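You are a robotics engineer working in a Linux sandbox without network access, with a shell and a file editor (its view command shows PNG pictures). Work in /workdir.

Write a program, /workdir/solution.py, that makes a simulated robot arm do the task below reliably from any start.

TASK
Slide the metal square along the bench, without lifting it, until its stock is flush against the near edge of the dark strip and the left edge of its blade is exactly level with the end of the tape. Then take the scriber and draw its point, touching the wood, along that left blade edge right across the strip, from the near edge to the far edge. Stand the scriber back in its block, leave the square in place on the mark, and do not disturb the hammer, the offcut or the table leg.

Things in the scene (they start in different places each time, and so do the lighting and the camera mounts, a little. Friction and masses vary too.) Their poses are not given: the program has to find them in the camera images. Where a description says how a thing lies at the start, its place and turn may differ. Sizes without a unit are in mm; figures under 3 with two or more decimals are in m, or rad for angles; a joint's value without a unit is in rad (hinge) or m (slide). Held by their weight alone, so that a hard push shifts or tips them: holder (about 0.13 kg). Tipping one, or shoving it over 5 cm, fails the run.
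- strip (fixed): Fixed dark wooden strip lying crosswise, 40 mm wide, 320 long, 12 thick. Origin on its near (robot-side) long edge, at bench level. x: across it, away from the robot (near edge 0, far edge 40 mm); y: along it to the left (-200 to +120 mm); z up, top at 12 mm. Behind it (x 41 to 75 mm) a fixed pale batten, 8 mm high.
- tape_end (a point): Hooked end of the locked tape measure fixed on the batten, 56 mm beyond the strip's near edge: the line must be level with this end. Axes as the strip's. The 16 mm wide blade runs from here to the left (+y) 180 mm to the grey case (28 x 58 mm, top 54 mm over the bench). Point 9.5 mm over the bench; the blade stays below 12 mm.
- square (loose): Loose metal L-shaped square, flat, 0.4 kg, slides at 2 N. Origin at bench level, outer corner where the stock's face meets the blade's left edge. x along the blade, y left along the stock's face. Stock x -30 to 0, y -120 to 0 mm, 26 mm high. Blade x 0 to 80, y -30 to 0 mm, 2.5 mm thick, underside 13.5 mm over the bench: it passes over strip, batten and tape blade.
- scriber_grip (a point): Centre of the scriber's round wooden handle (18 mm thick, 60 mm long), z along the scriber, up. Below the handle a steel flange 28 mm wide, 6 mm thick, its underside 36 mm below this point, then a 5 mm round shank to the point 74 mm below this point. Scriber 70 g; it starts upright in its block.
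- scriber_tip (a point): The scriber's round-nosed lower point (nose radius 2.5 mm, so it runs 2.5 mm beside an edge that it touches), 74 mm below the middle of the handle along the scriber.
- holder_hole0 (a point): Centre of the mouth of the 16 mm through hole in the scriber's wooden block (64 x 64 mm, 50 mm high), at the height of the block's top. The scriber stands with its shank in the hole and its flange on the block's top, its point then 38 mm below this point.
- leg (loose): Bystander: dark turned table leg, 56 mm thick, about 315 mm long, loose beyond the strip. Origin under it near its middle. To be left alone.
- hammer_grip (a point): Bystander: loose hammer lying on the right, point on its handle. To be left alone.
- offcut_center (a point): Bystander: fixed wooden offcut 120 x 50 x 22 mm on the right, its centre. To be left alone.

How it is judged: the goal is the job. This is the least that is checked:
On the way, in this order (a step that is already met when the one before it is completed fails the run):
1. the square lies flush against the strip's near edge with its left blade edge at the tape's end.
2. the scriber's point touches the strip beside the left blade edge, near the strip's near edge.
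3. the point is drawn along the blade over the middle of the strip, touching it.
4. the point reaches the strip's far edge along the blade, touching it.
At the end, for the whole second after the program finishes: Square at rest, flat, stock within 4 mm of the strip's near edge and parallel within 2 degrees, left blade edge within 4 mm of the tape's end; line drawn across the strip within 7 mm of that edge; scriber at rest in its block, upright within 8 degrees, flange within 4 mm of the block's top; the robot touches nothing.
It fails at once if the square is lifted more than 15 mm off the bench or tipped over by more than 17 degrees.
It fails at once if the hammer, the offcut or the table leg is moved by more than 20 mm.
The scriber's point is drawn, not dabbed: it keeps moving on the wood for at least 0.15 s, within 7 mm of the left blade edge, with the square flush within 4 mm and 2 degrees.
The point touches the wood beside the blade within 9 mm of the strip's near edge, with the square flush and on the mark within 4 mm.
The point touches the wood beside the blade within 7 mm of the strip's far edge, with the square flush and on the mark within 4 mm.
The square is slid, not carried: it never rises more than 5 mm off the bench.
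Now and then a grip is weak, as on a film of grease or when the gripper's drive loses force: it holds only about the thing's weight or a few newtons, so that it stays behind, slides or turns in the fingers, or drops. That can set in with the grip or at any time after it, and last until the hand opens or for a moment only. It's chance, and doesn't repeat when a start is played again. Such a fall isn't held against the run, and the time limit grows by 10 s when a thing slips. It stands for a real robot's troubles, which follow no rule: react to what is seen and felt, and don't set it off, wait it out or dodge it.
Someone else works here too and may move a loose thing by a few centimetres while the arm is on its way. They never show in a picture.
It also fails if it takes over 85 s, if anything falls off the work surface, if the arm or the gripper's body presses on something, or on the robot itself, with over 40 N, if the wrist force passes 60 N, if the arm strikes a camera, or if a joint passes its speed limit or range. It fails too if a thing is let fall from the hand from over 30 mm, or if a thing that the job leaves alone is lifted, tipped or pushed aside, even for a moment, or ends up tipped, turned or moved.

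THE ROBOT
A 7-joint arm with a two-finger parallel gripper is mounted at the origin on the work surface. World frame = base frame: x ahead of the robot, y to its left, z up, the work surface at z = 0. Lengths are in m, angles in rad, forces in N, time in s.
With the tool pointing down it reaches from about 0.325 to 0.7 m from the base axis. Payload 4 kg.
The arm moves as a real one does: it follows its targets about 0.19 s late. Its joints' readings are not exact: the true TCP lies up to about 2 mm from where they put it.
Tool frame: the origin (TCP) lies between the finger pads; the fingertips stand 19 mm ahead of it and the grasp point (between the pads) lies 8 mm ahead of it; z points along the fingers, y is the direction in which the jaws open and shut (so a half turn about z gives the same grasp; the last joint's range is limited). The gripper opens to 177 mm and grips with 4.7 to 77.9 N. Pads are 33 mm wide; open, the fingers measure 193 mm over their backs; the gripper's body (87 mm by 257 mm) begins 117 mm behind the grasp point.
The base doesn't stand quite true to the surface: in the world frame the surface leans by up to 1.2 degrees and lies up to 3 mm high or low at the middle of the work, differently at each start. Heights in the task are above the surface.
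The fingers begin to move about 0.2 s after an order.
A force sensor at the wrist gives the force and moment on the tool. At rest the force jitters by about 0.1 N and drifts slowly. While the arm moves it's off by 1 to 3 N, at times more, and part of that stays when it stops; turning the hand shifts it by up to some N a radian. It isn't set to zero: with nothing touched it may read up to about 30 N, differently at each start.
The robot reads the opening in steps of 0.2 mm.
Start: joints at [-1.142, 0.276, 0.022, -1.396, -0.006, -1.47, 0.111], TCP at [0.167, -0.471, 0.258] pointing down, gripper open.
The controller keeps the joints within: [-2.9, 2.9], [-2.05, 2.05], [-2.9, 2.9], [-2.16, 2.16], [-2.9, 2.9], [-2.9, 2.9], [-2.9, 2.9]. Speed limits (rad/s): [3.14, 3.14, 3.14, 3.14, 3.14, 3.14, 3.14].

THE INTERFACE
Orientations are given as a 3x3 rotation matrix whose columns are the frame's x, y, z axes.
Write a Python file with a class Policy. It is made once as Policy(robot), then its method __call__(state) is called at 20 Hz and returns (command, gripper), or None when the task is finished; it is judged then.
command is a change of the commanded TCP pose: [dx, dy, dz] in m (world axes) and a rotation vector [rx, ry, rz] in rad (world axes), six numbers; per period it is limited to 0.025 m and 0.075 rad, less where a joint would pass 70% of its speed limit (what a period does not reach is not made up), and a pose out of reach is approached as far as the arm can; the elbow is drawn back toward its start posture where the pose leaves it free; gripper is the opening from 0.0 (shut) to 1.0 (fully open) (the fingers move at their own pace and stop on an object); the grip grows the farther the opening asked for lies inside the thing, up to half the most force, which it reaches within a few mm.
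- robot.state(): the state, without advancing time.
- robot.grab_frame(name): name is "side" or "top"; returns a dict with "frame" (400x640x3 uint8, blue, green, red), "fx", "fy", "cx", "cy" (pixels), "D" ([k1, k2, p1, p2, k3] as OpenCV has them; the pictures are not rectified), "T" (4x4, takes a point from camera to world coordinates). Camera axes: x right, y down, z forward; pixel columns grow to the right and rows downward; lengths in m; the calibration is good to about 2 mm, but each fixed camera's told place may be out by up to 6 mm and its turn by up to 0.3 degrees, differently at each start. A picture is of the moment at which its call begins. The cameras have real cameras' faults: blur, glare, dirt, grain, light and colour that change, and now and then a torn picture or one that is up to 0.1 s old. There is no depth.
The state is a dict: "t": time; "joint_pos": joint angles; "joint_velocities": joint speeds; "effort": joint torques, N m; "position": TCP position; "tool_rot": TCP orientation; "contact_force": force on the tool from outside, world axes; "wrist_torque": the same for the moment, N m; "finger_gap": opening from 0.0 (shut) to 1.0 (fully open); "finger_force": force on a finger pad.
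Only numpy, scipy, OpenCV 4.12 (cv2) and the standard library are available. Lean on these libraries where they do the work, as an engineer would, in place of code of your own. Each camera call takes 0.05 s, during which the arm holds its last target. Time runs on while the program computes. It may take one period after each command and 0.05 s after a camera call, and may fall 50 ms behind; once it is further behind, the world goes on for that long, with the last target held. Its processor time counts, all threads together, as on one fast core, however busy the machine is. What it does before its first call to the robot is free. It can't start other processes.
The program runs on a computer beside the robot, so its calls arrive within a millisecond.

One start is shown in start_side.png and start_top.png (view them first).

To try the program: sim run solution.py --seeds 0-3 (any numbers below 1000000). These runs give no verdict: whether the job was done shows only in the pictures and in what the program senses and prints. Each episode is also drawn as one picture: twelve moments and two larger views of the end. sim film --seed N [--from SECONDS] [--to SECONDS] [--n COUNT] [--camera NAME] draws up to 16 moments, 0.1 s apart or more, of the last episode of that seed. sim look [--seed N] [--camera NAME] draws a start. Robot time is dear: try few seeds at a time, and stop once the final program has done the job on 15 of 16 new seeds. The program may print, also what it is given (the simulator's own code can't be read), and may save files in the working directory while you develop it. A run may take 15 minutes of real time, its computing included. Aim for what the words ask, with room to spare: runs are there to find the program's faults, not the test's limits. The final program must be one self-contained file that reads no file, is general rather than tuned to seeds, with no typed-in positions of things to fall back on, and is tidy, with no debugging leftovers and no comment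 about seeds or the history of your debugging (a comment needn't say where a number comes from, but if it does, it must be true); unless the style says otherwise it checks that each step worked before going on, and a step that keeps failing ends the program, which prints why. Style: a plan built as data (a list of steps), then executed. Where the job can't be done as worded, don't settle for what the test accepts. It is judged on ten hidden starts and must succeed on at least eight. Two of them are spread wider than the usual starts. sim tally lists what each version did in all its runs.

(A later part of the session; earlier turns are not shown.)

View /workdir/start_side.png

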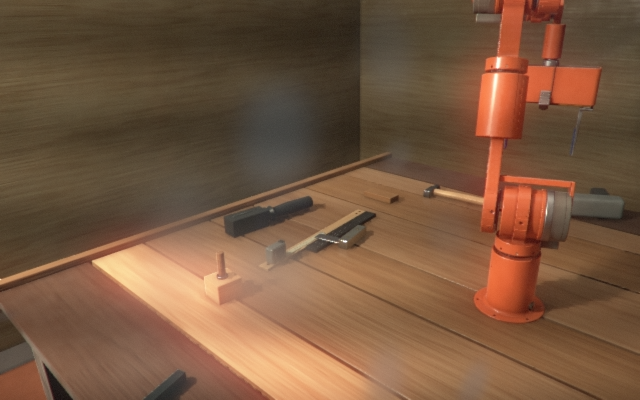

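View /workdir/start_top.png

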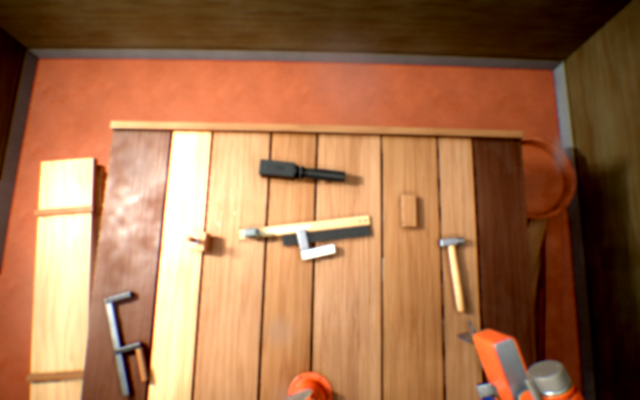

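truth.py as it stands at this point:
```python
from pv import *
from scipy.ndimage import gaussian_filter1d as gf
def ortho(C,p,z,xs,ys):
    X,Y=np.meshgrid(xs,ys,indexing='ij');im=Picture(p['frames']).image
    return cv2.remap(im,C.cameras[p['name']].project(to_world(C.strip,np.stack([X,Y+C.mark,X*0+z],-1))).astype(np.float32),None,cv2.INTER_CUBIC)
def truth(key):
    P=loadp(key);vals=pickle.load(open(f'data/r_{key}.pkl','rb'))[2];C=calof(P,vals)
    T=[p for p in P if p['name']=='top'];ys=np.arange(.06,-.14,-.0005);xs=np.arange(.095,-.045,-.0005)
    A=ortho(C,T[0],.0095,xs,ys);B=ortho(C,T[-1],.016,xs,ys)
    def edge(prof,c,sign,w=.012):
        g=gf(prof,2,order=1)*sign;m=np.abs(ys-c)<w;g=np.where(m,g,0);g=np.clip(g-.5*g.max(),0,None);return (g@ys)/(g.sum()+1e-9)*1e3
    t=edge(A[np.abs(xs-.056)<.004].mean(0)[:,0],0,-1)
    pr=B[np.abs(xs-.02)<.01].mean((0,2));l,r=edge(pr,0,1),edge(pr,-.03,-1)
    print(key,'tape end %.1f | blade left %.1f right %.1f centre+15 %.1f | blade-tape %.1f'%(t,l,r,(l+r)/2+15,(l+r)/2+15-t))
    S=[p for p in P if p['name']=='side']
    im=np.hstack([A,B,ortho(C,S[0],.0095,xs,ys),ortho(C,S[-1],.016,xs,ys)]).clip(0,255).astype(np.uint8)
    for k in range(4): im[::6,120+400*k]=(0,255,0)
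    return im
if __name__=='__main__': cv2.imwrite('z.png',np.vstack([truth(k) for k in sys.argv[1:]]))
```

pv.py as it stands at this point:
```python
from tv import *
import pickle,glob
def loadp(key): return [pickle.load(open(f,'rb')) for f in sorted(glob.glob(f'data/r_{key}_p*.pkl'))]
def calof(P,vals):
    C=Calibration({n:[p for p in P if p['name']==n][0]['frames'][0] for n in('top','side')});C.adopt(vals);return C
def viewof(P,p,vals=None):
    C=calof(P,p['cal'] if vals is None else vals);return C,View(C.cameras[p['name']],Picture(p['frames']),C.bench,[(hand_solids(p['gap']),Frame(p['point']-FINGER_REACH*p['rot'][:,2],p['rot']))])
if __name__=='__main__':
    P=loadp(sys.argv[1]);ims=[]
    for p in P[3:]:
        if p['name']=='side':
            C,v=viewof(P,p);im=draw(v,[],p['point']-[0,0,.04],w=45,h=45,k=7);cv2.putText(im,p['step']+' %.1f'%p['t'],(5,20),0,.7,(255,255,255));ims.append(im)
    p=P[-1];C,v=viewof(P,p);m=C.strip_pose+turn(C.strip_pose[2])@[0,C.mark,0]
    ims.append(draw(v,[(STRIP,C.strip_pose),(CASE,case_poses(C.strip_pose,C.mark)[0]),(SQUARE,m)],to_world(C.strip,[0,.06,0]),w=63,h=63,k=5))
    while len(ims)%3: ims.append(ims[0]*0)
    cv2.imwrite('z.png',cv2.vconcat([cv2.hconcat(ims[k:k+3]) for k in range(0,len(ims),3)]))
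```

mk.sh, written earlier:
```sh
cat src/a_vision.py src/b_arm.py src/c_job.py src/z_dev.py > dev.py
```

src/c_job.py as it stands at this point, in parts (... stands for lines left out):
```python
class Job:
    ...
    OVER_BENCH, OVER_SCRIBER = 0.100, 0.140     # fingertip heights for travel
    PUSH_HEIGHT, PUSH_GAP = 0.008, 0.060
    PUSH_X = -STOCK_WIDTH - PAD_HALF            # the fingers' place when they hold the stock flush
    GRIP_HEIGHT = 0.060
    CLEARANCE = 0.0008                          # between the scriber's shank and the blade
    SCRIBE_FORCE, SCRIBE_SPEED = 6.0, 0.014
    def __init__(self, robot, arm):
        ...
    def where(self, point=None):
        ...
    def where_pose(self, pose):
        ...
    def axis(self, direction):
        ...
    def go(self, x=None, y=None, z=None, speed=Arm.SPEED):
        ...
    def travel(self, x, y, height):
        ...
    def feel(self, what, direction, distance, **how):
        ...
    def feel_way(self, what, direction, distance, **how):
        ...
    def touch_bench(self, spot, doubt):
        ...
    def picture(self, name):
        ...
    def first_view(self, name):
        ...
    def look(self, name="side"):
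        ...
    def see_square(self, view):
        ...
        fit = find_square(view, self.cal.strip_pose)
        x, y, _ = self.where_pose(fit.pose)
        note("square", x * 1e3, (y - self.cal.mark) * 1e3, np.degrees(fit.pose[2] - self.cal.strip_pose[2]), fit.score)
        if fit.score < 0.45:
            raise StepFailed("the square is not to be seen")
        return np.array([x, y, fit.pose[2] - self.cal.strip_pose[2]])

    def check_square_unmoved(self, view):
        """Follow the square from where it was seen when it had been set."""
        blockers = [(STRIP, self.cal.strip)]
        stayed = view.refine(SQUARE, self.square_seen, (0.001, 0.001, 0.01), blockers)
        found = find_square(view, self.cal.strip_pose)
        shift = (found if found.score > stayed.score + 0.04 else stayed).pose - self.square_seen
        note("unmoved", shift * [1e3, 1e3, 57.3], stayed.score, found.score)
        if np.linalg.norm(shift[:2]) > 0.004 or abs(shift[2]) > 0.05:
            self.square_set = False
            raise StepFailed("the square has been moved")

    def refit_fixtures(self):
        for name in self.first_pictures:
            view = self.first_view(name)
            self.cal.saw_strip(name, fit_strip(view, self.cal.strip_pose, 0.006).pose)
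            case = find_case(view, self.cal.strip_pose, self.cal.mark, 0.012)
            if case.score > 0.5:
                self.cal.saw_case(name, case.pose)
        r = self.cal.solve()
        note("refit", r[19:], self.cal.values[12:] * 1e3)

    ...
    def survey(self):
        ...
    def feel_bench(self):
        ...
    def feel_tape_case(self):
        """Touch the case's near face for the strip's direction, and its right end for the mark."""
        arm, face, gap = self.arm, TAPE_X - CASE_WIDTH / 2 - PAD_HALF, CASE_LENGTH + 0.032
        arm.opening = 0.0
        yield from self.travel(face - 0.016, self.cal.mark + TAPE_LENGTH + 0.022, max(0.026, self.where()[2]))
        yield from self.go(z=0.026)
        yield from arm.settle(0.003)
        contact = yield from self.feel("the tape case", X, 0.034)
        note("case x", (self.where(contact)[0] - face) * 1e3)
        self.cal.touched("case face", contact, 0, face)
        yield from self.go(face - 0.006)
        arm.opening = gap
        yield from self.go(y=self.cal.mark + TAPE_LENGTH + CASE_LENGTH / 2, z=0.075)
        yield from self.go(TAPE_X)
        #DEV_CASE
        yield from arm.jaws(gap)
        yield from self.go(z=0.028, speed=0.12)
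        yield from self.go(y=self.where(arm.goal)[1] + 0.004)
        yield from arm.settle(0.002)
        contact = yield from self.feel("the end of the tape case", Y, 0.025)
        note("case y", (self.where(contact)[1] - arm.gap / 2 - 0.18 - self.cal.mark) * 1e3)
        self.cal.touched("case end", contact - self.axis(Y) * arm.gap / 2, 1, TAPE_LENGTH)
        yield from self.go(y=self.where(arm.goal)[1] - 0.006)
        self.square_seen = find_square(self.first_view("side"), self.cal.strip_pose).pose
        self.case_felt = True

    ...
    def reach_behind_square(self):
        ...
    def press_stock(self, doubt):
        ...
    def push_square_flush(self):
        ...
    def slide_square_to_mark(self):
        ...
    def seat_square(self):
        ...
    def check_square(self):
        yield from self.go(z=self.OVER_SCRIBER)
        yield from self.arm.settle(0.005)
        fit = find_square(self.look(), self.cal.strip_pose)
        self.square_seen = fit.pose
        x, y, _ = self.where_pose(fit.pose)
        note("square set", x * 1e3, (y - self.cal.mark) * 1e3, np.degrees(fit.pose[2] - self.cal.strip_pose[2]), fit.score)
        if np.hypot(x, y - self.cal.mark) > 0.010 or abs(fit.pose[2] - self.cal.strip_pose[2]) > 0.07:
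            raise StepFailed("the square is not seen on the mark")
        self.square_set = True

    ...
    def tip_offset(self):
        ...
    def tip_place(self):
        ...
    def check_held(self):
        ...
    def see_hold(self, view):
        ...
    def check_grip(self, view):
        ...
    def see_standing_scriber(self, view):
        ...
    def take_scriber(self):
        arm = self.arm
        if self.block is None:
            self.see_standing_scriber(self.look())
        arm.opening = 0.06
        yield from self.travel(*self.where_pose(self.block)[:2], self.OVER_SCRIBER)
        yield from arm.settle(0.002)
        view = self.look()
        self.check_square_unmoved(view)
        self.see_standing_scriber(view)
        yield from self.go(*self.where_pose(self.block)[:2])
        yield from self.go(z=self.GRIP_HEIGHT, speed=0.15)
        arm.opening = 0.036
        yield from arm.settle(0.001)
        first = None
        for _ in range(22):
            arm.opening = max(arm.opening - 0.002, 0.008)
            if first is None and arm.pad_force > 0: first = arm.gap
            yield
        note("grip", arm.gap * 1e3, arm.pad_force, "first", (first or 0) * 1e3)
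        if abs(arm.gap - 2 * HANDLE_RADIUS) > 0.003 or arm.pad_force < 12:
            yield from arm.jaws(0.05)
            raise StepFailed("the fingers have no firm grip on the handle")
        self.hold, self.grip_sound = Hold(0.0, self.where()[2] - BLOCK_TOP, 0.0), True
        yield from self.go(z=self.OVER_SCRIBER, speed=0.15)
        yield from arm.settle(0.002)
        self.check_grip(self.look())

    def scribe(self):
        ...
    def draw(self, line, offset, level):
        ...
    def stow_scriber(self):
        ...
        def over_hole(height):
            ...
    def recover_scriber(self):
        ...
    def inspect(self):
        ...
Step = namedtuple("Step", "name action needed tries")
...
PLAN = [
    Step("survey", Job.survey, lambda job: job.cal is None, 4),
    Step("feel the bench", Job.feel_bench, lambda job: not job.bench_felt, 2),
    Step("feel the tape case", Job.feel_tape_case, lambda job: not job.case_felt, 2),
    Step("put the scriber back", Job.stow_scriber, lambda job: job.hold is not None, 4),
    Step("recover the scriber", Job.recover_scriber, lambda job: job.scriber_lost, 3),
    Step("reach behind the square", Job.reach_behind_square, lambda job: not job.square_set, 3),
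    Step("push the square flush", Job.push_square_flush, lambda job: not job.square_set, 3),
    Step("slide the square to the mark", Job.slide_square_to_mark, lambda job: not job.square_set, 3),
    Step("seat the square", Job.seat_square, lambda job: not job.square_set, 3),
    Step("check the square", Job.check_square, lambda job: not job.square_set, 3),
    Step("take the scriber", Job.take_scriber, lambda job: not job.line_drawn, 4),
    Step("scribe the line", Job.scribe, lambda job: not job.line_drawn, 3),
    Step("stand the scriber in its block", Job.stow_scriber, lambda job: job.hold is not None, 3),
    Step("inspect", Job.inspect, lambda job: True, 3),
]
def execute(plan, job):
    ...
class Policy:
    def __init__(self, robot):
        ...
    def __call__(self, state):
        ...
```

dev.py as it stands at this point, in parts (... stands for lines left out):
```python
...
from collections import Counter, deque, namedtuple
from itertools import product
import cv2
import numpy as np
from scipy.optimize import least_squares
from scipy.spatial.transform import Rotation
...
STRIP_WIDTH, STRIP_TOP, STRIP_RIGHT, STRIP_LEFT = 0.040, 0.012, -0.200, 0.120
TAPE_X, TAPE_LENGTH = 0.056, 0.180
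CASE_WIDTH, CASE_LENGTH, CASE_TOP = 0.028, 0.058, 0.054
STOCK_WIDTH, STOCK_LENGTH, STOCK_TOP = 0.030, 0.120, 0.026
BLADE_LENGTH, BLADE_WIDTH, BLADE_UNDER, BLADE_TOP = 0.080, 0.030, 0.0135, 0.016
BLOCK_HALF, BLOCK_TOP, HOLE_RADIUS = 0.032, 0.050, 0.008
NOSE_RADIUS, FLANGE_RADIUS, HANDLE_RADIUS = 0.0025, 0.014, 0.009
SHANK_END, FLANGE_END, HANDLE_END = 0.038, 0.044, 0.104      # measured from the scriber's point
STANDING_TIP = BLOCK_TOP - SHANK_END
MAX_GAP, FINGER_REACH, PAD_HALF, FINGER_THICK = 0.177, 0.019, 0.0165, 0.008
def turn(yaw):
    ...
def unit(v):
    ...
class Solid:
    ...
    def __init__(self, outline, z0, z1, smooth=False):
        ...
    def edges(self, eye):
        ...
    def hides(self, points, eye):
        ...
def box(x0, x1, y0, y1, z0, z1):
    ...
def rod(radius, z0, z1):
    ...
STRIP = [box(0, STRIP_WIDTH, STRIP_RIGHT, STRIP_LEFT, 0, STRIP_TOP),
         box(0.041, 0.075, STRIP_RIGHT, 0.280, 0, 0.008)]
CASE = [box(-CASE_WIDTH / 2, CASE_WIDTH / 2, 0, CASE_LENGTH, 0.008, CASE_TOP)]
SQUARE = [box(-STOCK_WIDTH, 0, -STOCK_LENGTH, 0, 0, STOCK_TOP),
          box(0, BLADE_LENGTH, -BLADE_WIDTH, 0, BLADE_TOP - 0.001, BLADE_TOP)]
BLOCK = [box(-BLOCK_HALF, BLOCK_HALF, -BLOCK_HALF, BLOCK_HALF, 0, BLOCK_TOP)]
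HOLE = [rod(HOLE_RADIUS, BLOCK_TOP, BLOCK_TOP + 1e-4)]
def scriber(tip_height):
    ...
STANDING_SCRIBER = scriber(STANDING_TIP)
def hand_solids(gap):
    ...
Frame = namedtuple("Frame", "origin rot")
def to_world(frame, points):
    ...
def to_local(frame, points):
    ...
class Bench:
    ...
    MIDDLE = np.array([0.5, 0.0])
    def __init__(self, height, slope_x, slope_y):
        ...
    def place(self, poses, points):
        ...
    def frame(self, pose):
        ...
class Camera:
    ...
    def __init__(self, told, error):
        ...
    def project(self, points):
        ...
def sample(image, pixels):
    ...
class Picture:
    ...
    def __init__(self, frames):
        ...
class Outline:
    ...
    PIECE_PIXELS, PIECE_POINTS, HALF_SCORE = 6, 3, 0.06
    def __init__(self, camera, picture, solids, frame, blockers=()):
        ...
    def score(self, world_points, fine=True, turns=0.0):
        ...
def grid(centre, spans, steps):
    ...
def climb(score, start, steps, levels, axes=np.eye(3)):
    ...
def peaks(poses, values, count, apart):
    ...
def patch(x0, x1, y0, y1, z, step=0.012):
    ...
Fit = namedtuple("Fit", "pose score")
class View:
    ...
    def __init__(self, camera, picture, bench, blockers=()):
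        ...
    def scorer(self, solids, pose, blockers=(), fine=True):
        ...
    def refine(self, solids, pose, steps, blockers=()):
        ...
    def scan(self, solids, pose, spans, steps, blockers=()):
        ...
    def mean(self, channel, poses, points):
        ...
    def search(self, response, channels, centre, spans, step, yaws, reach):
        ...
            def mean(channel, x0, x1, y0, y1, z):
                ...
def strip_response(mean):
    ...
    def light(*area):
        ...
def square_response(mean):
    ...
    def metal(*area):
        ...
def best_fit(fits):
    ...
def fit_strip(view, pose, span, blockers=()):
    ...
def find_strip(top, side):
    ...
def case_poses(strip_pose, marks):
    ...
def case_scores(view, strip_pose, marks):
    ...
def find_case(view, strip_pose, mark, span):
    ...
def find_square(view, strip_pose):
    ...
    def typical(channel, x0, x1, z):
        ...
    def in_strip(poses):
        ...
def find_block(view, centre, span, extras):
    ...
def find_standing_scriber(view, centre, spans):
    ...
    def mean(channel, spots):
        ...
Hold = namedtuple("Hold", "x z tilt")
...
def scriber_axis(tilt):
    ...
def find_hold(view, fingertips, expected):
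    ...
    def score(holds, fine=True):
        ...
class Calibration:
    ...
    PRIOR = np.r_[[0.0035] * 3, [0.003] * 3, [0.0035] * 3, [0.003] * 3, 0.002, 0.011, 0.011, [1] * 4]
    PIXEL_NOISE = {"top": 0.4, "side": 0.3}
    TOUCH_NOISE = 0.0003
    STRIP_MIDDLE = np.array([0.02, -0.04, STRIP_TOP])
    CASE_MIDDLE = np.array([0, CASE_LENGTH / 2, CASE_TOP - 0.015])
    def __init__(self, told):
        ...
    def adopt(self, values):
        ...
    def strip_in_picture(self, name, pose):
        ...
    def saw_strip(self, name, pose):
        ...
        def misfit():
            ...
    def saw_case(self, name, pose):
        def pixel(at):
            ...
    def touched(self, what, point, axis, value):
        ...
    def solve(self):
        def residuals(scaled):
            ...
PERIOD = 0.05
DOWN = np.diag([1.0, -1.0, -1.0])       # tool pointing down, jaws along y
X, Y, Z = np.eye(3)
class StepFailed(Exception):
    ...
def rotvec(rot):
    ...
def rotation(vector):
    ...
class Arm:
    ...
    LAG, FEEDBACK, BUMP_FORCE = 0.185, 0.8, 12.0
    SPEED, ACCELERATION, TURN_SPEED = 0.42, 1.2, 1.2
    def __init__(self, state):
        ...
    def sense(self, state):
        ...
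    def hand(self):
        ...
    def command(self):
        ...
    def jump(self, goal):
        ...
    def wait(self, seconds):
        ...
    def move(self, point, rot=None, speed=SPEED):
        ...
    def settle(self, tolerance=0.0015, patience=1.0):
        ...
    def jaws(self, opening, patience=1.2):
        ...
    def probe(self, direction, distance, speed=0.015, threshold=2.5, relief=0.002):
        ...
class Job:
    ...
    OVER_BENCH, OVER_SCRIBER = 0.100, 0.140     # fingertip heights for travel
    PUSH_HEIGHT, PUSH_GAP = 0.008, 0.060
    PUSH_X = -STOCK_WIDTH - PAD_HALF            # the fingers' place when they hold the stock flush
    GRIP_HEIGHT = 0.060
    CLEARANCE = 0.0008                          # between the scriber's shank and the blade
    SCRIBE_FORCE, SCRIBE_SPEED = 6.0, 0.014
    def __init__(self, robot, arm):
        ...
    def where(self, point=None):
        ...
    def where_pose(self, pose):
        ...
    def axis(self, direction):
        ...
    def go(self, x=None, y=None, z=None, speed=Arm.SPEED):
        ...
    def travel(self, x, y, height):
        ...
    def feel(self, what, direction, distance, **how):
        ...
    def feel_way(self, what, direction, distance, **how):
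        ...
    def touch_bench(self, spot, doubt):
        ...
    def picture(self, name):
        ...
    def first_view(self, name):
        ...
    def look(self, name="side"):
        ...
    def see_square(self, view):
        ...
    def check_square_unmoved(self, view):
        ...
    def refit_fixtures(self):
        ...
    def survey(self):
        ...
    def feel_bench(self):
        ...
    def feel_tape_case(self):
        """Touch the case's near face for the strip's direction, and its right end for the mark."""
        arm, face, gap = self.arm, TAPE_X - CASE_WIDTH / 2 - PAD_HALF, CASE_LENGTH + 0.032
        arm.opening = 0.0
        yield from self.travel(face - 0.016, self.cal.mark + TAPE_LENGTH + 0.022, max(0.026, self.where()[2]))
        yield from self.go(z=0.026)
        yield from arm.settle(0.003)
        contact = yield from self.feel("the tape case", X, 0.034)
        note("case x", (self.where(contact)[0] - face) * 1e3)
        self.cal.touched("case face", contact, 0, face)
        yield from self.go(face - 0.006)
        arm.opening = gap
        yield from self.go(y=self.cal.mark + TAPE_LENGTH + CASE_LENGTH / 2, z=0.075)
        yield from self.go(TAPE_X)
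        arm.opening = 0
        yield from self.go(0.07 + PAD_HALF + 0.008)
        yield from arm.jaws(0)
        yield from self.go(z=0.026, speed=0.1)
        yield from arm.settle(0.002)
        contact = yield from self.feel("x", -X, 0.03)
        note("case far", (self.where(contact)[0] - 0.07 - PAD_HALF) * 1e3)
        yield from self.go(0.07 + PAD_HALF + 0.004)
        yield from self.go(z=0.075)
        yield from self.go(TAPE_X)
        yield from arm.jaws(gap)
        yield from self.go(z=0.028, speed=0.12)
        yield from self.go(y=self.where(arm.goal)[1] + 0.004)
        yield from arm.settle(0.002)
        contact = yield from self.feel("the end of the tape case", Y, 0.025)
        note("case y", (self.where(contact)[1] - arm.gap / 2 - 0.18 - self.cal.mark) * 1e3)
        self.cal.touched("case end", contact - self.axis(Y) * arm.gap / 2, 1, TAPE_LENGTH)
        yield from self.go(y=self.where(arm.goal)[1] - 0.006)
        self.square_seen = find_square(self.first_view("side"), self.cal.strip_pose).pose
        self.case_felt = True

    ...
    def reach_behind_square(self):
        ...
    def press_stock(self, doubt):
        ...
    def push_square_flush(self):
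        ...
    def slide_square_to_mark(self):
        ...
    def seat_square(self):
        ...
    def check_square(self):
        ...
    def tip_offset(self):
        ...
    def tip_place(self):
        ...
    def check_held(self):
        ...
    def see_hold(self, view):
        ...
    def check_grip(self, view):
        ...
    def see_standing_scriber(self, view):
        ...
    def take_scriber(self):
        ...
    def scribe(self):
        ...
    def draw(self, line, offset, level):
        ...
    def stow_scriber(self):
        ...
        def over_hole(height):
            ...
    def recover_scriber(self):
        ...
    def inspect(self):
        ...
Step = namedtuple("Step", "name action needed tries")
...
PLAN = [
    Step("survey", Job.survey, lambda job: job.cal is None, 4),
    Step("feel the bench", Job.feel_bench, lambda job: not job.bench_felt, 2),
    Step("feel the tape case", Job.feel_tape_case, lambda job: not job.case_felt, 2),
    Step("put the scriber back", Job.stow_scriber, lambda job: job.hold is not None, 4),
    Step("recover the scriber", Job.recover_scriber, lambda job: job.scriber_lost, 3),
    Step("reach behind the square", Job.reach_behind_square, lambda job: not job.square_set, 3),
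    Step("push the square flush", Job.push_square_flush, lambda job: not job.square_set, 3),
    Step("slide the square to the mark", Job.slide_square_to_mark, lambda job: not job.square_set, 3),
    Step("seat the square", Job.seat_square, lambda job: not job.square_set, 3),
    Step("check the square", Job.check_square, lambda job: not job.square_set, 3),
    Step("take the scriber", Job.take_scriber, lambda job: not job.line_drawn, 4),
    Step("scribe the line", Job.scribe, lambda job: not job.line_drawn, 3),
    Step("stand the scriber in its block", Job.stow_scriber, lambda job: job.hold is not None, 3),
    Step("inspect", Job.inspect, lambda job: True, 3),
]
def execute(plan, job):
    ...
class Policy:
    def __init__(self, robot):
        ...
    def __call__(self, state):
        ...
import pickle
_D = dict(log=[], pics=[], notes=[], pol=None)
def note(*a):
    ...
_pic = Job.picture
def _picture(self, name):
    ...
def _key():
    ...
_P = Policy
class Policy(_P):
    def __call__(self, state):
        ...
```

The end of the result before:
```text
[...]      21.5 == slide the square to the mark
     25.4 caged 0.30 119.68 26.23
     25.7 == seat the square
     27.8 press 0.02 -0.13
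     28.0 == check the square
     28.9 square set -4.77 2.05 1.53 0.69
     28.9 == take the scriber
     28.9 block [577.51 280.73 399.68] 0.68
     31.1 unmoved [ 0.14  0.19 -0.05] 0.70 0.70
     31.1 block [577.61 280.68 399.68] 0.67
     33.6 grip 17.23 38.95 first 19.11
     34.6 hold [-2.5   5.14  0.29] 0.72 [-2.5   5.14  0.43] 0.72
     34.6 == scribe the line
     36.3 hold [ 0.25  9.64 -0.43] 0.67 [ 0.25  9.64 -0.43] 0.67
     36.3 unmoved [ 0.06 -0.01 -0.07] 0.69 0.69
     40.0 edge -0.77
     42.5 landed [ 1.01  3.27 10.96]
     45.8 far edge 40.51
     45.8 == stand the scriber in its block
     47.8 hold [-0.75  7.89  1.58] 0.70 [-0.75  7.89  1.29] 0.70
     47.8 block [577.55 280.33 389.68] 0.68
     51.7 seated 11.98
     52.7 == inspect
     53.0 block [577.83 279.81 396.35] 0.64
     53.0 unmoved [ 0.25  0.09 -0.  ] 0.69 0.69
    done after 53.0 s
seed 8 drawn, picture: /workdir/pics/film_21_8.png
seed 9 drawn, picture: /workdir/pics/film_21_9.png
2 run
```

```bash
cd /workdir; python3 truth.py 539129 404475; cp z.png z1.png; cat > ts.py <<'E'
from pv import *
ims=[]
for key in sys.argv[1:]:
  P=loadp(key);vals=pickle.load(open(f'data/r_{key}.pkl','rb'))[2]
  p=[p for p in P if p['name']=='side'][-1];C,v=viewof(P,p,vals);m=C.strip_pose+turn(C.strip_pose[2])@[0,C.mark,0]
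  c=to_world(C.strip,[0,C.mark-.04,0])
  ims.append(np.hstack([draw(v,it,c,w=35,h=20,k=9) for it in ([],[(SQUARE,m),(STRIP[:1],C.strip_pose)],[(SQUARE,find_square(v,C.strip_pose).pose)])]))
cv2.imwrite('z.png',np.vstack(ims))
E
python3 ts.py 729873 539129 404475
```

View /workdir/z.png

View /workdir/z1.png

```text
539129 tape end -2.4 | blade left -10.0 right -34.7 centre+15 -7.3 | blade-tape -4.9
404475 tape end -11.4 | blade left -1.1 right -38.5 centre+15 -4.8 | blade-tape 6.6
```

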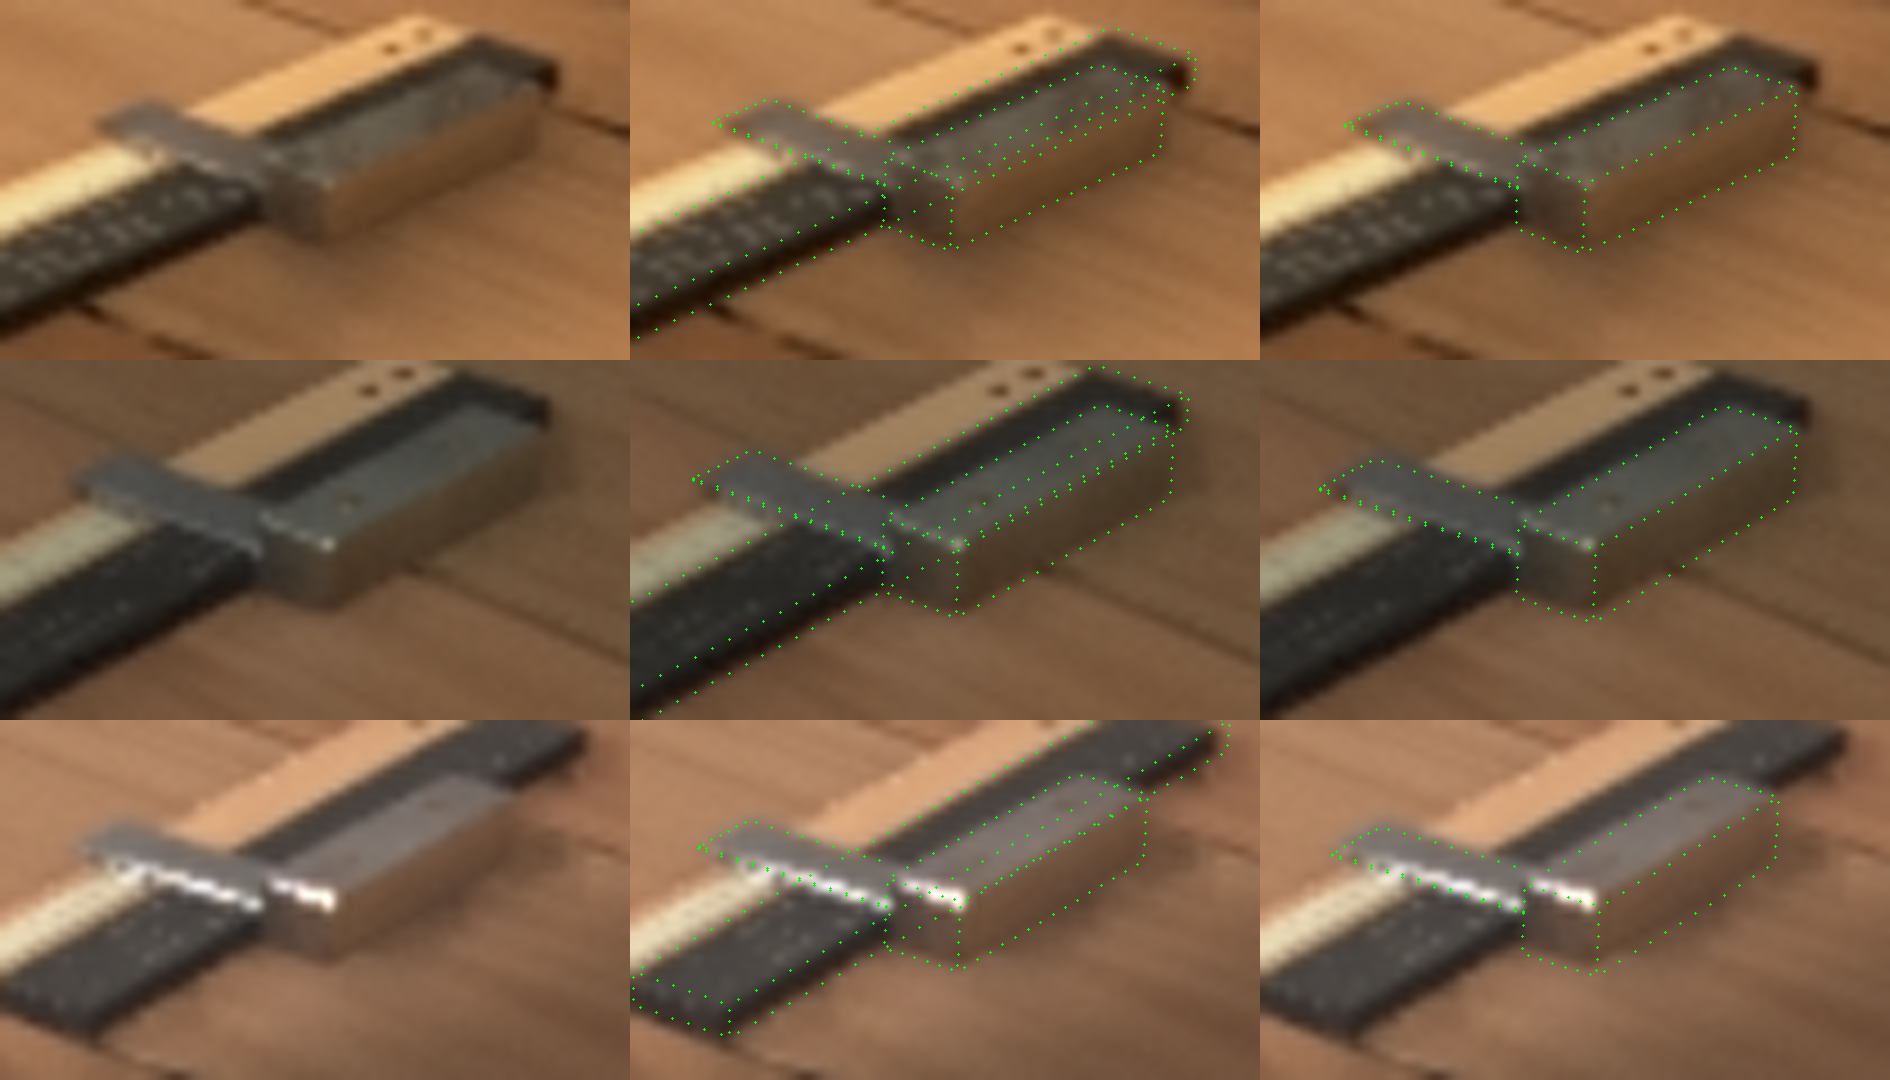

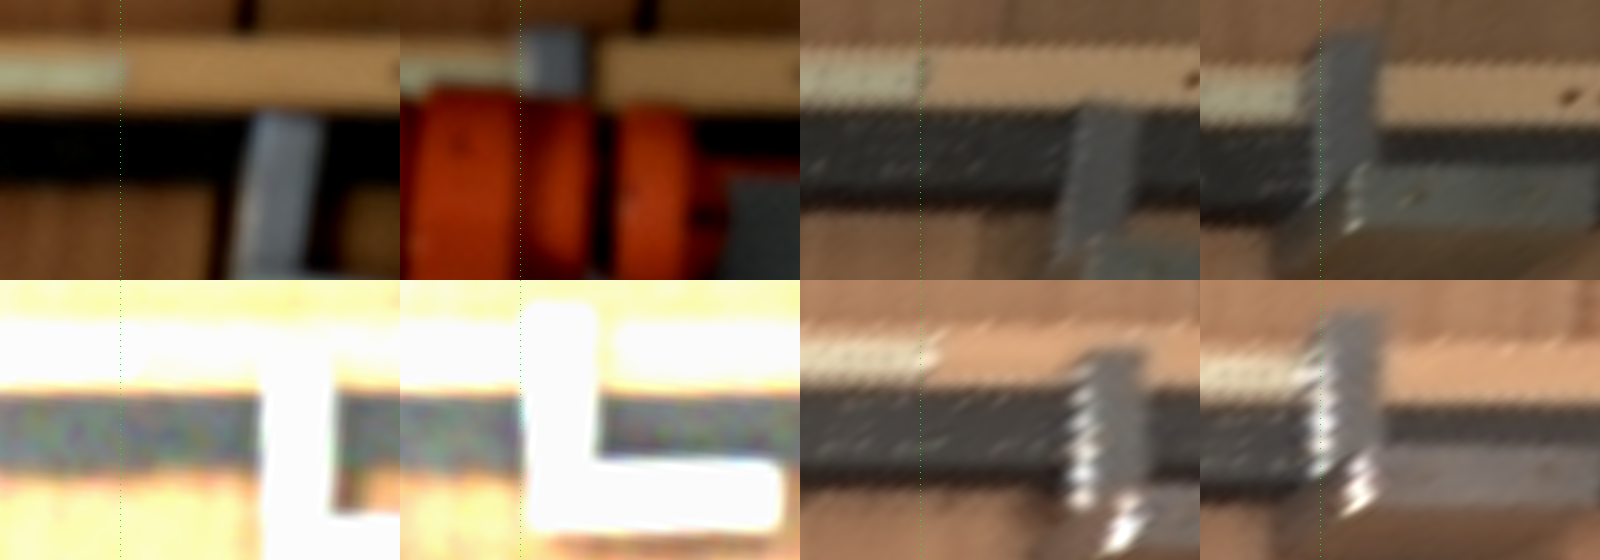

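```bash
cd /workdir; python3 - <<'E'
s=open('src/c_job.py').read()
def rep(a,b):
    global s
    assert a in s,a
    s=s.replace(a,b)
def between(a,b,new):
    global s
    i=s.index(a);j=s.index(b,i);s=s[:i]+new+s[j:]
between("    def check_square_unmoved","    def refit_fixtures",'''    def check_square_on_mark(self, view):
        """Fail if the square fits the picture clearly better somewhere else than flush on the mark."""
        cal = self.cal
        on_mark = cal.strip_pose + turn(cal.strip_pose[2]) @ [0, cal.mark, 0]
        near = on_mark + grid((0, 0, 0), (0.002, 0.003, 0), (0.001, 0.001, 1)) @ turn(on_mark[2]).T
        support = view.scorer(SQUARE, on_mark, [(STRIP, cal.strip)])(near).max()
        found = find_square(view, cal.strip_pose)
        shift = np.linalg.norm(np.subtract(*cal.bench.place([found.pose, on_mark], SQUARE[0].low)), axis=1).max()
        note("on mark", support, found.score, shift * 1e3)
        self.square_seen = found.pose if found.score > support else on_mark
        if support < 0.4 or (found.score > support + 0.05 and shift > 0.006):
            self.square_set = False
            raise StepFailed("the square is not seen on the mark")

''')
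s=s.replace("check_square_unmoved","check_square_on_mark")
between("        fit = find_square(self.look(), self.cal.strip_pose)\n        self.square_seen = fit.pose","        self.square_set = True","        self.check_square_on_mark(self.look())\n")
between("        arm, face, gap =","        self.square_seen = find_square(self.first","""        arm, face = self.arm, TAPE_X - CASE_WIDTH / 2 - PAD_HALF
        yield from self.travel(face - 0.016, self.cal.mark + TAPE_LENGTH + 0.022, 0.035)
        yield from arm.settle(0.003)
        contact = yield from self.feel("the tape case", X, 0.034)
        note("case x", (self.where(contact)[0] - face) * 1e3)
        self.cal.touched("case face", contact, 0, face)
        yield from self.go(face - 0.008)
        yield from self.go(y=self.cal.mark + TAPE_LENGTH - FINGER_THICK - 0.028)
        yield from self.go(TAPE_X)
        yield from self.go(y=self.cal.mark + TAPE_LENGTH - FINGER_THICK - 0.018)
        yield from arm.settle(0.002)
        contact = yield from self.feel("the end of the tape case", Y, 0.036)
        note("case y", (self.where(contact)[1] + FINGER_THICK + arm.gap / 2 - 0.18 - self.cal.mark) * 1e3, arm.gap * 1e3)
        self.cal.touched("case end", contact, 1, TAPE_LENGTH - FINGER_THICK - arm.gap / 2)
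        yield from self.go(y=self.where(arm.goal)[1] - 0.006)
        #DEV_CASE
""")
open('src/c_job.py','w').write(s)
E
sh mk.sh; python3 - <<'E'
s=open('/workdir/dev.py').read()
s=s.replace("        #DEV_CASE\n","""        yield from self.go(z=0.075)
        arm.opening = 0.08
        yield from self.go(y=self.cal.mark + 0.209)
        yield from arm.jaws(0.08)
        yield from self.go(z=0.035, speed=0.1)
        yield from arm.settle(0.002)
        contact = yield from self.feel("x", Y, 0.03)
        note("case by pad", (self.where(contact)[1] - arm.gap / 2 - 0.18 - self.cal.mark) * 1e3)
        yield from self.go(y=self.cal.mark + 0.209)
""")
open('/workdir/dev.py','w').write(s)
E
sim run dev.py --seeds 10-11 | grep -v "=="; sh mk.sh;  sim run dev.py --seeds 12-15 | grep -v "=="
```

```text
seed 10: stopped at 85.00 s: out of time (85.0 s, 2.02 s of it while the program computed)
  peaks (forces smoothed over 0.04 s; joint_speed as a share of its limit): {'wrist_N': 14.04, 'joint_speed': 0.32}
  printed:
      0.1 survey [ 491.86 -100.6  -145.64] -54.86
    key 433794
      3.7 bench 5.56
      6.2 bench 0.73
      8.6 case x 4.19
     11.3 case y -6.53 0.47
     14.4 case by pad 0.47
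     16.4 square -33.48 -11.41 12.61 0.61
     18.5 bench -1.60
     20.9 press 0.35 -0.33
     21.1 refit [ 0.26  0.11 -0.04 -0.08 -0.04  0.08  0.03 -0.33  0.24 -0.03 -0.36 -0.42  0.56  0.48  0.24  0.12] [   4.01  -10.83    5.84  493.98 -108.47 -142.42  -54.14]
     24.4 caged -0.04 119.68 26.06
     26.9 press 0.01 0.35
     28.0 on mark 0.62 0.64 5.05
     28.0 block [461.25 428.94 266.35] 0.50
     30.6 on mark 0.60 0.37 81.66
     30.6 block [461.96 428.36 259.68] 0.52
     33.1 grip 17.23 38.95 first 17.39
     34.0 hold [1.5  8.43 0.72] 0.74 [1.5  8.43 0.86] 0.74
     36.2 hold [-0.75  9.68  1.58] 0.67 [-1.    9.43  2.15] 0.67
     36.2 on mark 0.63 0.65 4.76
     40.2 edge -2.18
     42.7 landed [ 1.02  3.22 10.37]
    44.3 s, scribe the line: the point did not stay on the wood from edge to edge
     46.9 hold [ 3.5  11.43  0.72] 0.68 [ 3.5  11.43  0.86] 0.68
     46.9 block [461.49 430.43 283.02] 0.56
     50.8 seated 11.99
     52.3 on mark 0.61 0.37 79.82
     52.3 block [460.4  431.13 273.02] 0.53
     55.0 grip 17.23 38.95 first 19.11
     55.9 hold [2.   8.69 2.01] 0.68 [2.25 8.94 1.29] 0.68
     58.1 hold [ 0.   10.44  1.86] 0.69 [ 0.   10.44  1.72] 0.69
     58.1 on mark 0.63 0.65 4.97
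     62.0 edge -0.83
     64.5 landed [ 1.03  3.21 10.32]
    66.0 s, scribe the line: the point did not stay on the wood from edge to edge
     68.5 hold [ 4.75 11.94  0.86] 0.67 [ 4.75 11.94  0.86] 0.67
     68.5 block [461.68 430.55 286.67] 0.56
     72.3 seated 11.96
     73.8 on mark 0.59 0.60 5.40
     73.8 block [461.99 430.37 279.68] 0.53
     76.3 grip 17.23 38.95 first 17.39
     77.3 hold [1.5  8.71 2.01] 0.70 [1.5  8.71 1.72] 0.70
     79.4 hold [ 0.25 10.21  0.  ] 0.67 [ 0.25 10.21  0.  ] 0.67
     79.4 on mark 0.62 0.64 5.39
     83.2 edge -1.56
seed 11: stopped at 95.01 s: out of time (95.01 s, 2.08 s of it while the program computed)
  peaks (forces smoothed over 0.04 s; joint_speed as a share of its limit): {'wrist_N': 16.72, 'joint_speed': 0.32}
  printed:
      0.1 survey [ 516.68  -83.19 -189.1 ] 23.64
    key 005649
      4.5 bench -3.73
      7.0 bench -0.19
      9.6 case x 3.27
     12.4 case y -1.94 0.47
     15.6 case by pad 0.55
     17.5 square -48.19 46.38 -4.39 0.70
     19.4 bench -0.14
     22.5 press 0.40 -0.09
     22.6 refit [-0.08  0.05 -0.01 -0.06 -0.15  0.06  0.05 -0.45  0.13 -0.04 -0.15 -0.79  0.51  0.46] [  -2.25    9.44   -6.53  519.85  -88.62 -189.46   25.63]
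     26.7 caged 0.42 119.68 26.23
     29.1 press -0.06 0.13
     30.2 on mark 0.67 0.69 6.57
     30.2 block [ 431.1   492.   1298.41] 0.60
     32.9 on mark 0.67 0.69 6.03
     32.9 block [ 430.85  491.99 1298.1 ] 0.61
     35.5 grip 17.23 38.95 first 19.11
     36.4 hold [-4.5   3.4   2.72] 0.73 [-4.25  3.4   2.58] 0.73
    36.4 s, take the scriber: the scriber is slipping in the fingers
     37.0 hold [-5.25  3.9   0.43] 0.71 [-5.25  3.9   0.57] 0.71
     37.0 block [ 431.13  491.84 1298.1 ] 0.57
     40.9 seated 15.17
     42.4 on mark 0.66 0.68 4.76
     42.4 block [ 431.85  492.15 1301.43] 0.54
     45.0 grip 17.23 38.95 first 27.10
     45.9 hold [-1.75  3.41  5.16] 0.74 [-1.75  3.41  5.16] 0.74
    45.9 s, take the scriber: the scriber is slipping in the fingers
     46.5 hold [-4.75  4.41  4.01] 0.75 [-4.75  4.41  3.87] 0.75
     46.5 block [ 431.39  491.65 -260.  ] 0.56
     50.0 seated 19.77
     51.6 on mark 0.67 0.67 4.31
     51.6 block [ 432.92  490.63 1309.05] 0.59
     54.3 grip 17.23 38.95 first 17.39
     55.2 hold [-0.75  5.74  0.57] 0.70 [-1.    5.49  0.86] 0.70
     57.2 hold [ 0.5   9.74 -0.86] 0.73 [ 0.5   9.74 -0.86] 0.73
     57.2 on mark 0.65 0.69 5.36
     60.8 edge 0.86
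     63.2 landed [ 1.06  3.16 11.3 ]
    64.9 s, scribe the line: the point did not stay on the wood from edge to edge
     67.4 hold [-0.25  5.99  5.73] 0.67 [ 2.25  4.24 -2.15] 0.68
     67.4 block [ 431.34  490.57 1304.45] 0.57
     71.2 seated 11.98
     72.6 on mark 0.67 0.69 5.24
     72.6 block [ 432.13  489.98 -266.67] 0.60
     75.2 grip 17.23 38.95 first 17.39
     76.1 hold [-3.    6.05  0.14] 0.72 [-3.25  5.8   0.86] 0.72
     78.1 hold [-0.25 10.3  -1.86] 0.75 [ 0.   10.3  -1.72] 0.74
     78.1 on mark 0.64 0.68 5.64
     81.8 edge -0.31
     84.2 landed [ 1.03  3.18 11.3 ]
     87.5 far edge 39.47
     90.0 hold [ 2.75 11.05  2.29] 0.69 [ 3.   11.3   2.15] 0.69
     90.0 block [ 431.25  490.49 1307.78] 0.54
     93.8 seated 11.93
seed 10 drawn, picture: /workdir/pics/film_23_10.png
seed 11 drawn, picture: /workdir/pics/film_23_11.png
2 run
seed 12: ran (86.11 s, 1.46 s of it while the program computed)
  peaks (forces smoothed over 0.04 s; joint_speed as a share of its limit): {'wrist_N': 13.26, 'joint_speed': 0.36}
  printed:
      0.1 survey [ 606.58  -84.79 -137.91] -39.58
    key 969167
      4.2 bench 0.44
      6.5 bench 3.42
      8.7 case x 0.94
     10.7 case y -13.25 0.47
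     12.6 square -51.62 30.42 -16.81 0.67
     14.6 bench -0.80
     18.3 press 1.18 -0.16
     18.5 refit [-0.17  0.23 -0.11 -0.07  0.04  0.13  0.65 -0.33  1.28 -0.55 -0.35 -1.32  0.09  0.88  0.9   0.37] [   1.34   15.3    -9.9   606.51  -89.06 -130.03  -47.45]
     22.9 caged 0.28 119.68 26.33
     25.3 press 0.07 0.32
     26.4 on mark 0.69 0.69 13.72
     26.4 block [ 415.52  398.41 1504.45] 0.71
     28.8 on mark 0.70 0.68 8.49
     28.8 block [415.37 398.88 -96.98] 0.70
     31.4 grip 17.23 38.95 first 19.11
     32.3 hold [0.25 4.7  1.29] 0.81 [0.25 4.7  1.29] 0.81
     34.4 hold [ 1.5  10.45 -0.29] 0.72 [ 1.5  10.45 -0.43] 0.72
     34.4 on mark 0.69 0.67 8.71
     37.8 edge 1.67
     40.3 landed [ 0.98  3.24 11.21]
    42.2 s, scribe the line: the point did not stay on the wood from edge to edge
     44.7 hold [1.5  9.2  2.29] 0.80 [1.5  9.2  2.15] 0.80
     44.7 block [416.38 399.19 -50.  ] 0.75
     48.6 seated 11.97
     50.0 on mark 0.69 0.63 23.52
     50.0 block [ 415.8   399.58 1508.1 ] 0.69
     52.5 grip 17.23 38.95 first 17.39
     53.5 hold [1.25 7.89 1.29] 0.82 [1.25 7.89 1.29] 0.82
     55.6 hold [ 1.5  10.64  2.72] 0.72 [ 1.5  10.64  2.58] 0.72
     55.6 on mark 0.70 0.64 19.95
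     59.1 edge 2.07
     61.6 landed [ 1.05  3.2  11.19]
    63.6 s, scribe the line: the point did not stay on the wood from edge to edge
     66.1 hold [ 4.25 12.39 -1.15] 0.82 [ 4.   12.14 -0.86] 0.82
     66.1 block [ 416.63  398.9  1524.45] 0.73
     70.0 seated 11.94
     71.5 on mark 0.70 0.63 22.49
     71.5 block [415.88 399.53 -60.32] 0.72
     74.0 grip 17.23 38.95 first 17.39
     74.9 hold [2.   8.12 1.15] 0.79 [1.5  7.87 1.72] 0.79
     77.0 hold [ 3.25 10.12  1.15] 0.71 [ 3.25 10.12  1.29] 0.71
     77.0 on mark 0.70 0.65 19.33
     80.3 edge 2.81
     82.8 landed [ 1.04  3.19 11.18]
    84.8 s, scribe the line: the point did not stay on the wood from edge to edge
    giving up: 'scribe the line' failed 3 times
seed 13: ran (93.74 s, 2.19 s of it while the program computed)
  peaks (forces smoothed over 0.04 s; joint_speed as a share of its limit): {'wrist_N': 21.9, 'joint_speed': 0.34}
  printed:
      0.1 survey [ 466.52   78.23 -104.1 ] 25.70
    key 383143
      4.1 bench 6.02
      6.4 bench 1.00
      8.9 case x 1.74
     11.8 case y -2.76 0.47
     13.6 square -51.49 41.26 -7.35 0.69
     15.5 bench -0.06
     18.8 press 0.54 -0.04
     19.0 refit [ 0.08  0.2  -0.1  -0.04  0.02  0.13 -0.34  0.15  1.35  0.23 -0.49 -1.45  0.45  0.54] [  3.19  -7.08   2.25 466.61  76.41 -96.61  25.8 ]
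     22.8 caged -0.38 119.68 26.29
     25.2 press -0.01 -0.15
     26.3 on mark 0.67 0.69 4.14
     26.3 block [428.39 480.17 253.33] 0.69
     28.4 on mark 0.68 0.70 4.14
     28.4 block [427.9  480.25 246.67] 0.71
     31.0 grip 17.23 38.95 first 21.15
     32.0 hold [-6.25  3.7   1.58] 0.83 [-6.5   3.45  1.72] 0.83
    32.0 s, take the scriber: the scriber is slipping in the fingers
     32.6 hold [-6.25  5.95 -0.43] 0.79 [-6.5   5.7  -0.14] 0.79
     32.6 block [427.66 480.43 239.37] 0.73
     36.2 seated 18.53
     37.7 on mark 0.67 0.69 4.03
     37.7 block [428.35 479.84 242.38] 0.71
     40.3 grip 17.23 38.94 first 19.11
     41.3 hold [-1.    4.2   0.29] 0.83 [-1.    4.2   0.43] 0.83
     43.1 hold [0.75 7.7  1.15] 0.76 [-0.25  5.95  3.01] 0.77
     43.1 on mark 0.67 0.69 4.14
     46.9 edge 0.11
     49.8 landed [1.   3.19 9.86]
    51.2 s, scribe the line: the point did not stay on the wood from edge to edge
     53.3 hold [0.75 7.7  0.72] 0.82 [0.75 7.7  0.86] 0.82
     53.3 block [428.15 479.14 229.37] 0.77
     57.2 seated 11.99
     58.6 on mark 0.67 0.69 4.03
     58.6 block [428.87 478.43 236.03] 0.70
     61.1 grip 17.23 38.95 first 17.39
     62.1 hold [-4.    5.44  0.72] 0.79 [-4.    5.44  0.86] 0.79
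     63.9 hold [-3.    7.44  1.15] 0.77 [-0.5   8.19 -3.01] 0.76
     63.9 on mark 0.67 0.69 4.14
     67.9 edge -3.16
     70.5 landed [ 1.05  3.19 12.11]
    72.0 s, scribe the line: the point did not stay on the wood from edge to edge
     74.0 hold [-1.75  9.44  0.29] 0.79 [-1.75  9.44  0.43] 0.79
     74.0 block [428.07 479.24 232.7 ] 0.77
     77.7 seated 14.53
     79.1 on mark 0.67 0.69 4.03
     79.1 block [427.   478.62 202.7 ] 0.70
     81.7 grip 17.23 38.95 first 17.39
     82.6 hold [-2.    4.64  0.72] 0.84 [-2.25  4.39  0.86] 0.84
     84.3 hold [-2.25  5.39  2.01] 0.79 [-2.25  5.39  2.15] 0.79
     84.3 on mark 0.67 0.69 8.25
     88.1 edge -1.09
     91.0 landed [1.   3.19 9.87]
    92.4 s, scribe the line: the point did not stay on the wood from edge to edge
    giving up: 'scribe the line' failed 3 times
seed 14: ran (81.7 s, 1.8 s of it while the program computed)
  peaks (forces smoothed over 0.04 s; joint_speed as a share of its limit): {'wrist_N': 16.48, 'joint_speed': 0.34}
  printed:
      0.1 survey [536.23  52.95 145.48] -9.85
    key 494461
      4.5 bench -0.51
      6.8 bench 2.01
      9.1 case x 0.33
     11.5 case y -8.05 0.47
     13.6 square -33.43 -15.42 9.55 0.70
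     15.5 bench -0.52
     17.8 press -1.30 0.20
     17.9 refit [-0.11  0.34  0.06 -0.08 -0.18 -0.1  -0.54 -0.21  0.18  0.48  0.61 -0.7   0.22 -1.25 -0.3   0.45] [  0.34  11.23  -7.33 535.63  48.75 142.8  -12.23]
     21.5 caged -0.05 119.68 27.21
     23.9 press -0.03 0.59
     25.1 on mark 0.61 0.59 5.61
     25.1 block [ 542.52  447.38 1438.1 ] 0.59
     27.3 on mark 0.63 0.63 1.81
     27.3 block [ 543.09  447.94 1491.11] 0.59
     29.9 grip 17.23 38.95 first 23.18
     30.8 hold [-4.75  4.41  1.58] 0.81 [-4.75  4.41  1.72] 0.81
     32.6 hold [-1.5   6.16 -0.86] 0.80 [-1.5   6.16 -0.86] 0.80
     32.6 on mark 0.64 0.64 1.39
     36.1 edge 0.86
     38.5 landed [ 0.92  3.15 11.41]
    40.1 s, scribe the line: the point did not stay on the wood from edge to edge
     42.2 hold [-3.25  7.41  1.86] 0.83 [-3.25  7.41  1.72] 0.83
     42.2 block [ 543.53  448.98 1511.11] 0.60
     46.1 seated 11.96
     47.6 on mark 0.63 0.63 1.73
     47.6 block [ 542.84  446.39 -120.  ] 0.59
     50.3 grip 17.23 38.95 first 21.15
     51.2 hold [-3.    5.19  1.  ] 0.80 [-3.25  5.19  1.29] 0.80
     53.0 hold [-1.25  6.44  0.57] 0.80 [-1.25  6.44  0.  ] 0.80
     53.0 on mark 0.62 0.63 1.52
     56.4 edge 1.94
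     58.9 landed [ 0.95  3.13 11.4 ]
    60.4 s, scribe the line: the point did not stay on the wood from edge to edge
     62.5 hold [-2.    7.44  1.58] 0.82 [-2.    7.44  1.29] 0.82
     62.5 block [ 543.72  446.41 1497.78] 0.60
     66.4 seated 11.95
     67.8 on mark 0.62 0.63 1.81
     67.8 block [ 543.59  444.18 -137.3 ] 0.58
     70.5 grip 17.23 38.95 first 21.15
     71.4 hold [-3.    3.95  1.58] 0.81 [-3.    3.95  1.72] 0.81
     73.1 hold [-0.5   6.2   0.14] 0.80 [-0.5   6.2   0.43] 0.80
     73.1 on mark 0.62 0.63 1.45
     76.4 edge 2.63
     78.8 landed [ 0.95  3.12 11.4 ]
    80.4 s, scribe the line: the point did not stay on the wood from edge to edge
    giving up: 'scribe the line' failed 3 times
seed 15: ran (83.73 s, 1.77 s of it while the program computed)
  peaks (forces smoothed over 0.04 s; joint_speed as a share of its limit): {'wrist_N': 14.95, 'joint_speed': 0.34}
  printed:
      0.1 survey [ 486.55  -39.71 -181.63] -61.11
    key 900512
      4.3 bench -0.57
      6.6 bench 0.75
      8.9 case x 0.82
     12.3 case y 4.95 0.47
     14.3 square -45.36 -12.59 10.79 0.68
     16.3 bench -1.21
     18.8 press -1.84 -0.01
     19.0 refit [ 0.26  0.21  0.11  0.01 -0.49 -0.08  0.05 -0.37  0.4  -0.05 -0.25 -1.8   0.15  0.34 -0.3   0.6 ] [  -0.91    7.22   12.73  486.57  -40.78 -183.7   -54.64]
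     22.3 caged 0.14 119.68 26.24
     24.8 press -0.03 0.10
     25.9 on mark 0.63 0.66 9.17
     25.9 block [ 419.38  352.07 1204.45] 0.71
     28.0 on mark 0.65 0.68 10.90
     28.0 block [ 419.05  352.16 1194.45] 0.71
     30.5 grip 17.23 38.95 first 19.11
     31.4 hold [-3.5   4.9   0.72] 0.84 [-3.75  4.9   0.86] 0.84
     33.2 hold [-0.75 11.15 -4.44] 0.71 [-0.75 11.15 -4.73] 0.71
     33.2 on mark 0.63 0.67 11.10
     37.1 edge -1.50
     39.6 landed [ 0.98  3.21 10.23]
    41.2 s, scribe the line: the point did not stay on the wood from edge to edge
     43.4 hold [-0.5   9.4  -0.86] 0.81 [-0.5   9.4  -0.86] 0.81
     43.4 block [ 419.33  352.18 1198.1 ] 0.73
     47.2 seated 12.02
     48.7 on mark 0.65 0.68 10.23
     48.7 block [ 418.86  352.03 1194.45] 0.70
     51.3 grip 17.23 38.95 first 17.39
     52.2 hold [-3.25  5.66  1.  ] 0.84 [-3.25  5.66  1.29] 0.84
     54.0 hold [-0.25 11.41 -4.01] 0.73 [ 0.   11.41 -4.73] 0.73
     54.0 on mark 0.63 0.67 11.27
     57.9 edge -1.27
     60.4 landed [ 1.    3.21 10.22]
    61.8 s, scribe the line: the point did not stay on the wood from edge to edge
     64.0 hold [-1.5   8.66  1.43] 0.82 [-1.    8.91  0.86] 0.82
     64.0 block [ 419.53  351.74 1205.08] 0.73
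     68.0 seated 12.00
     69.4 on mark 0.65 0.68 9.81
     69.4 block [ 418.71  351.73 1201.11] 0.71
     72.0 grip 17.23 38.95 first 17.39
     72.9 hold [-2.75  5.89  1.  ] 0.84 [-2.5   6.14  0.86] 0.84
     74.7 hold [ 0.25 11.89 -5.3 ] 0.72 [ 0.25 11.89 -5.16] 0.72
     74.7 on mark 0.63 0.67 12.12
     78.4 edge -0.80
     80.9 landed [ 1.01  3.21 10.22]
    82.4 s, scribe the line: the point did not stay on the wood from edge to edge
    giving up: 'scribe the line' failed 3 times
seed 12 drawn, picture: /workdir/pics/film_27_12.png
seed 13 drawn, picture: /workdir/pics/film_27_13.png
seed 14 drawn, picture: /workdir/pics/film_27_14.png
seed 15 drawn, picture: /workdir/pics/film_27_15.png
4 run
```

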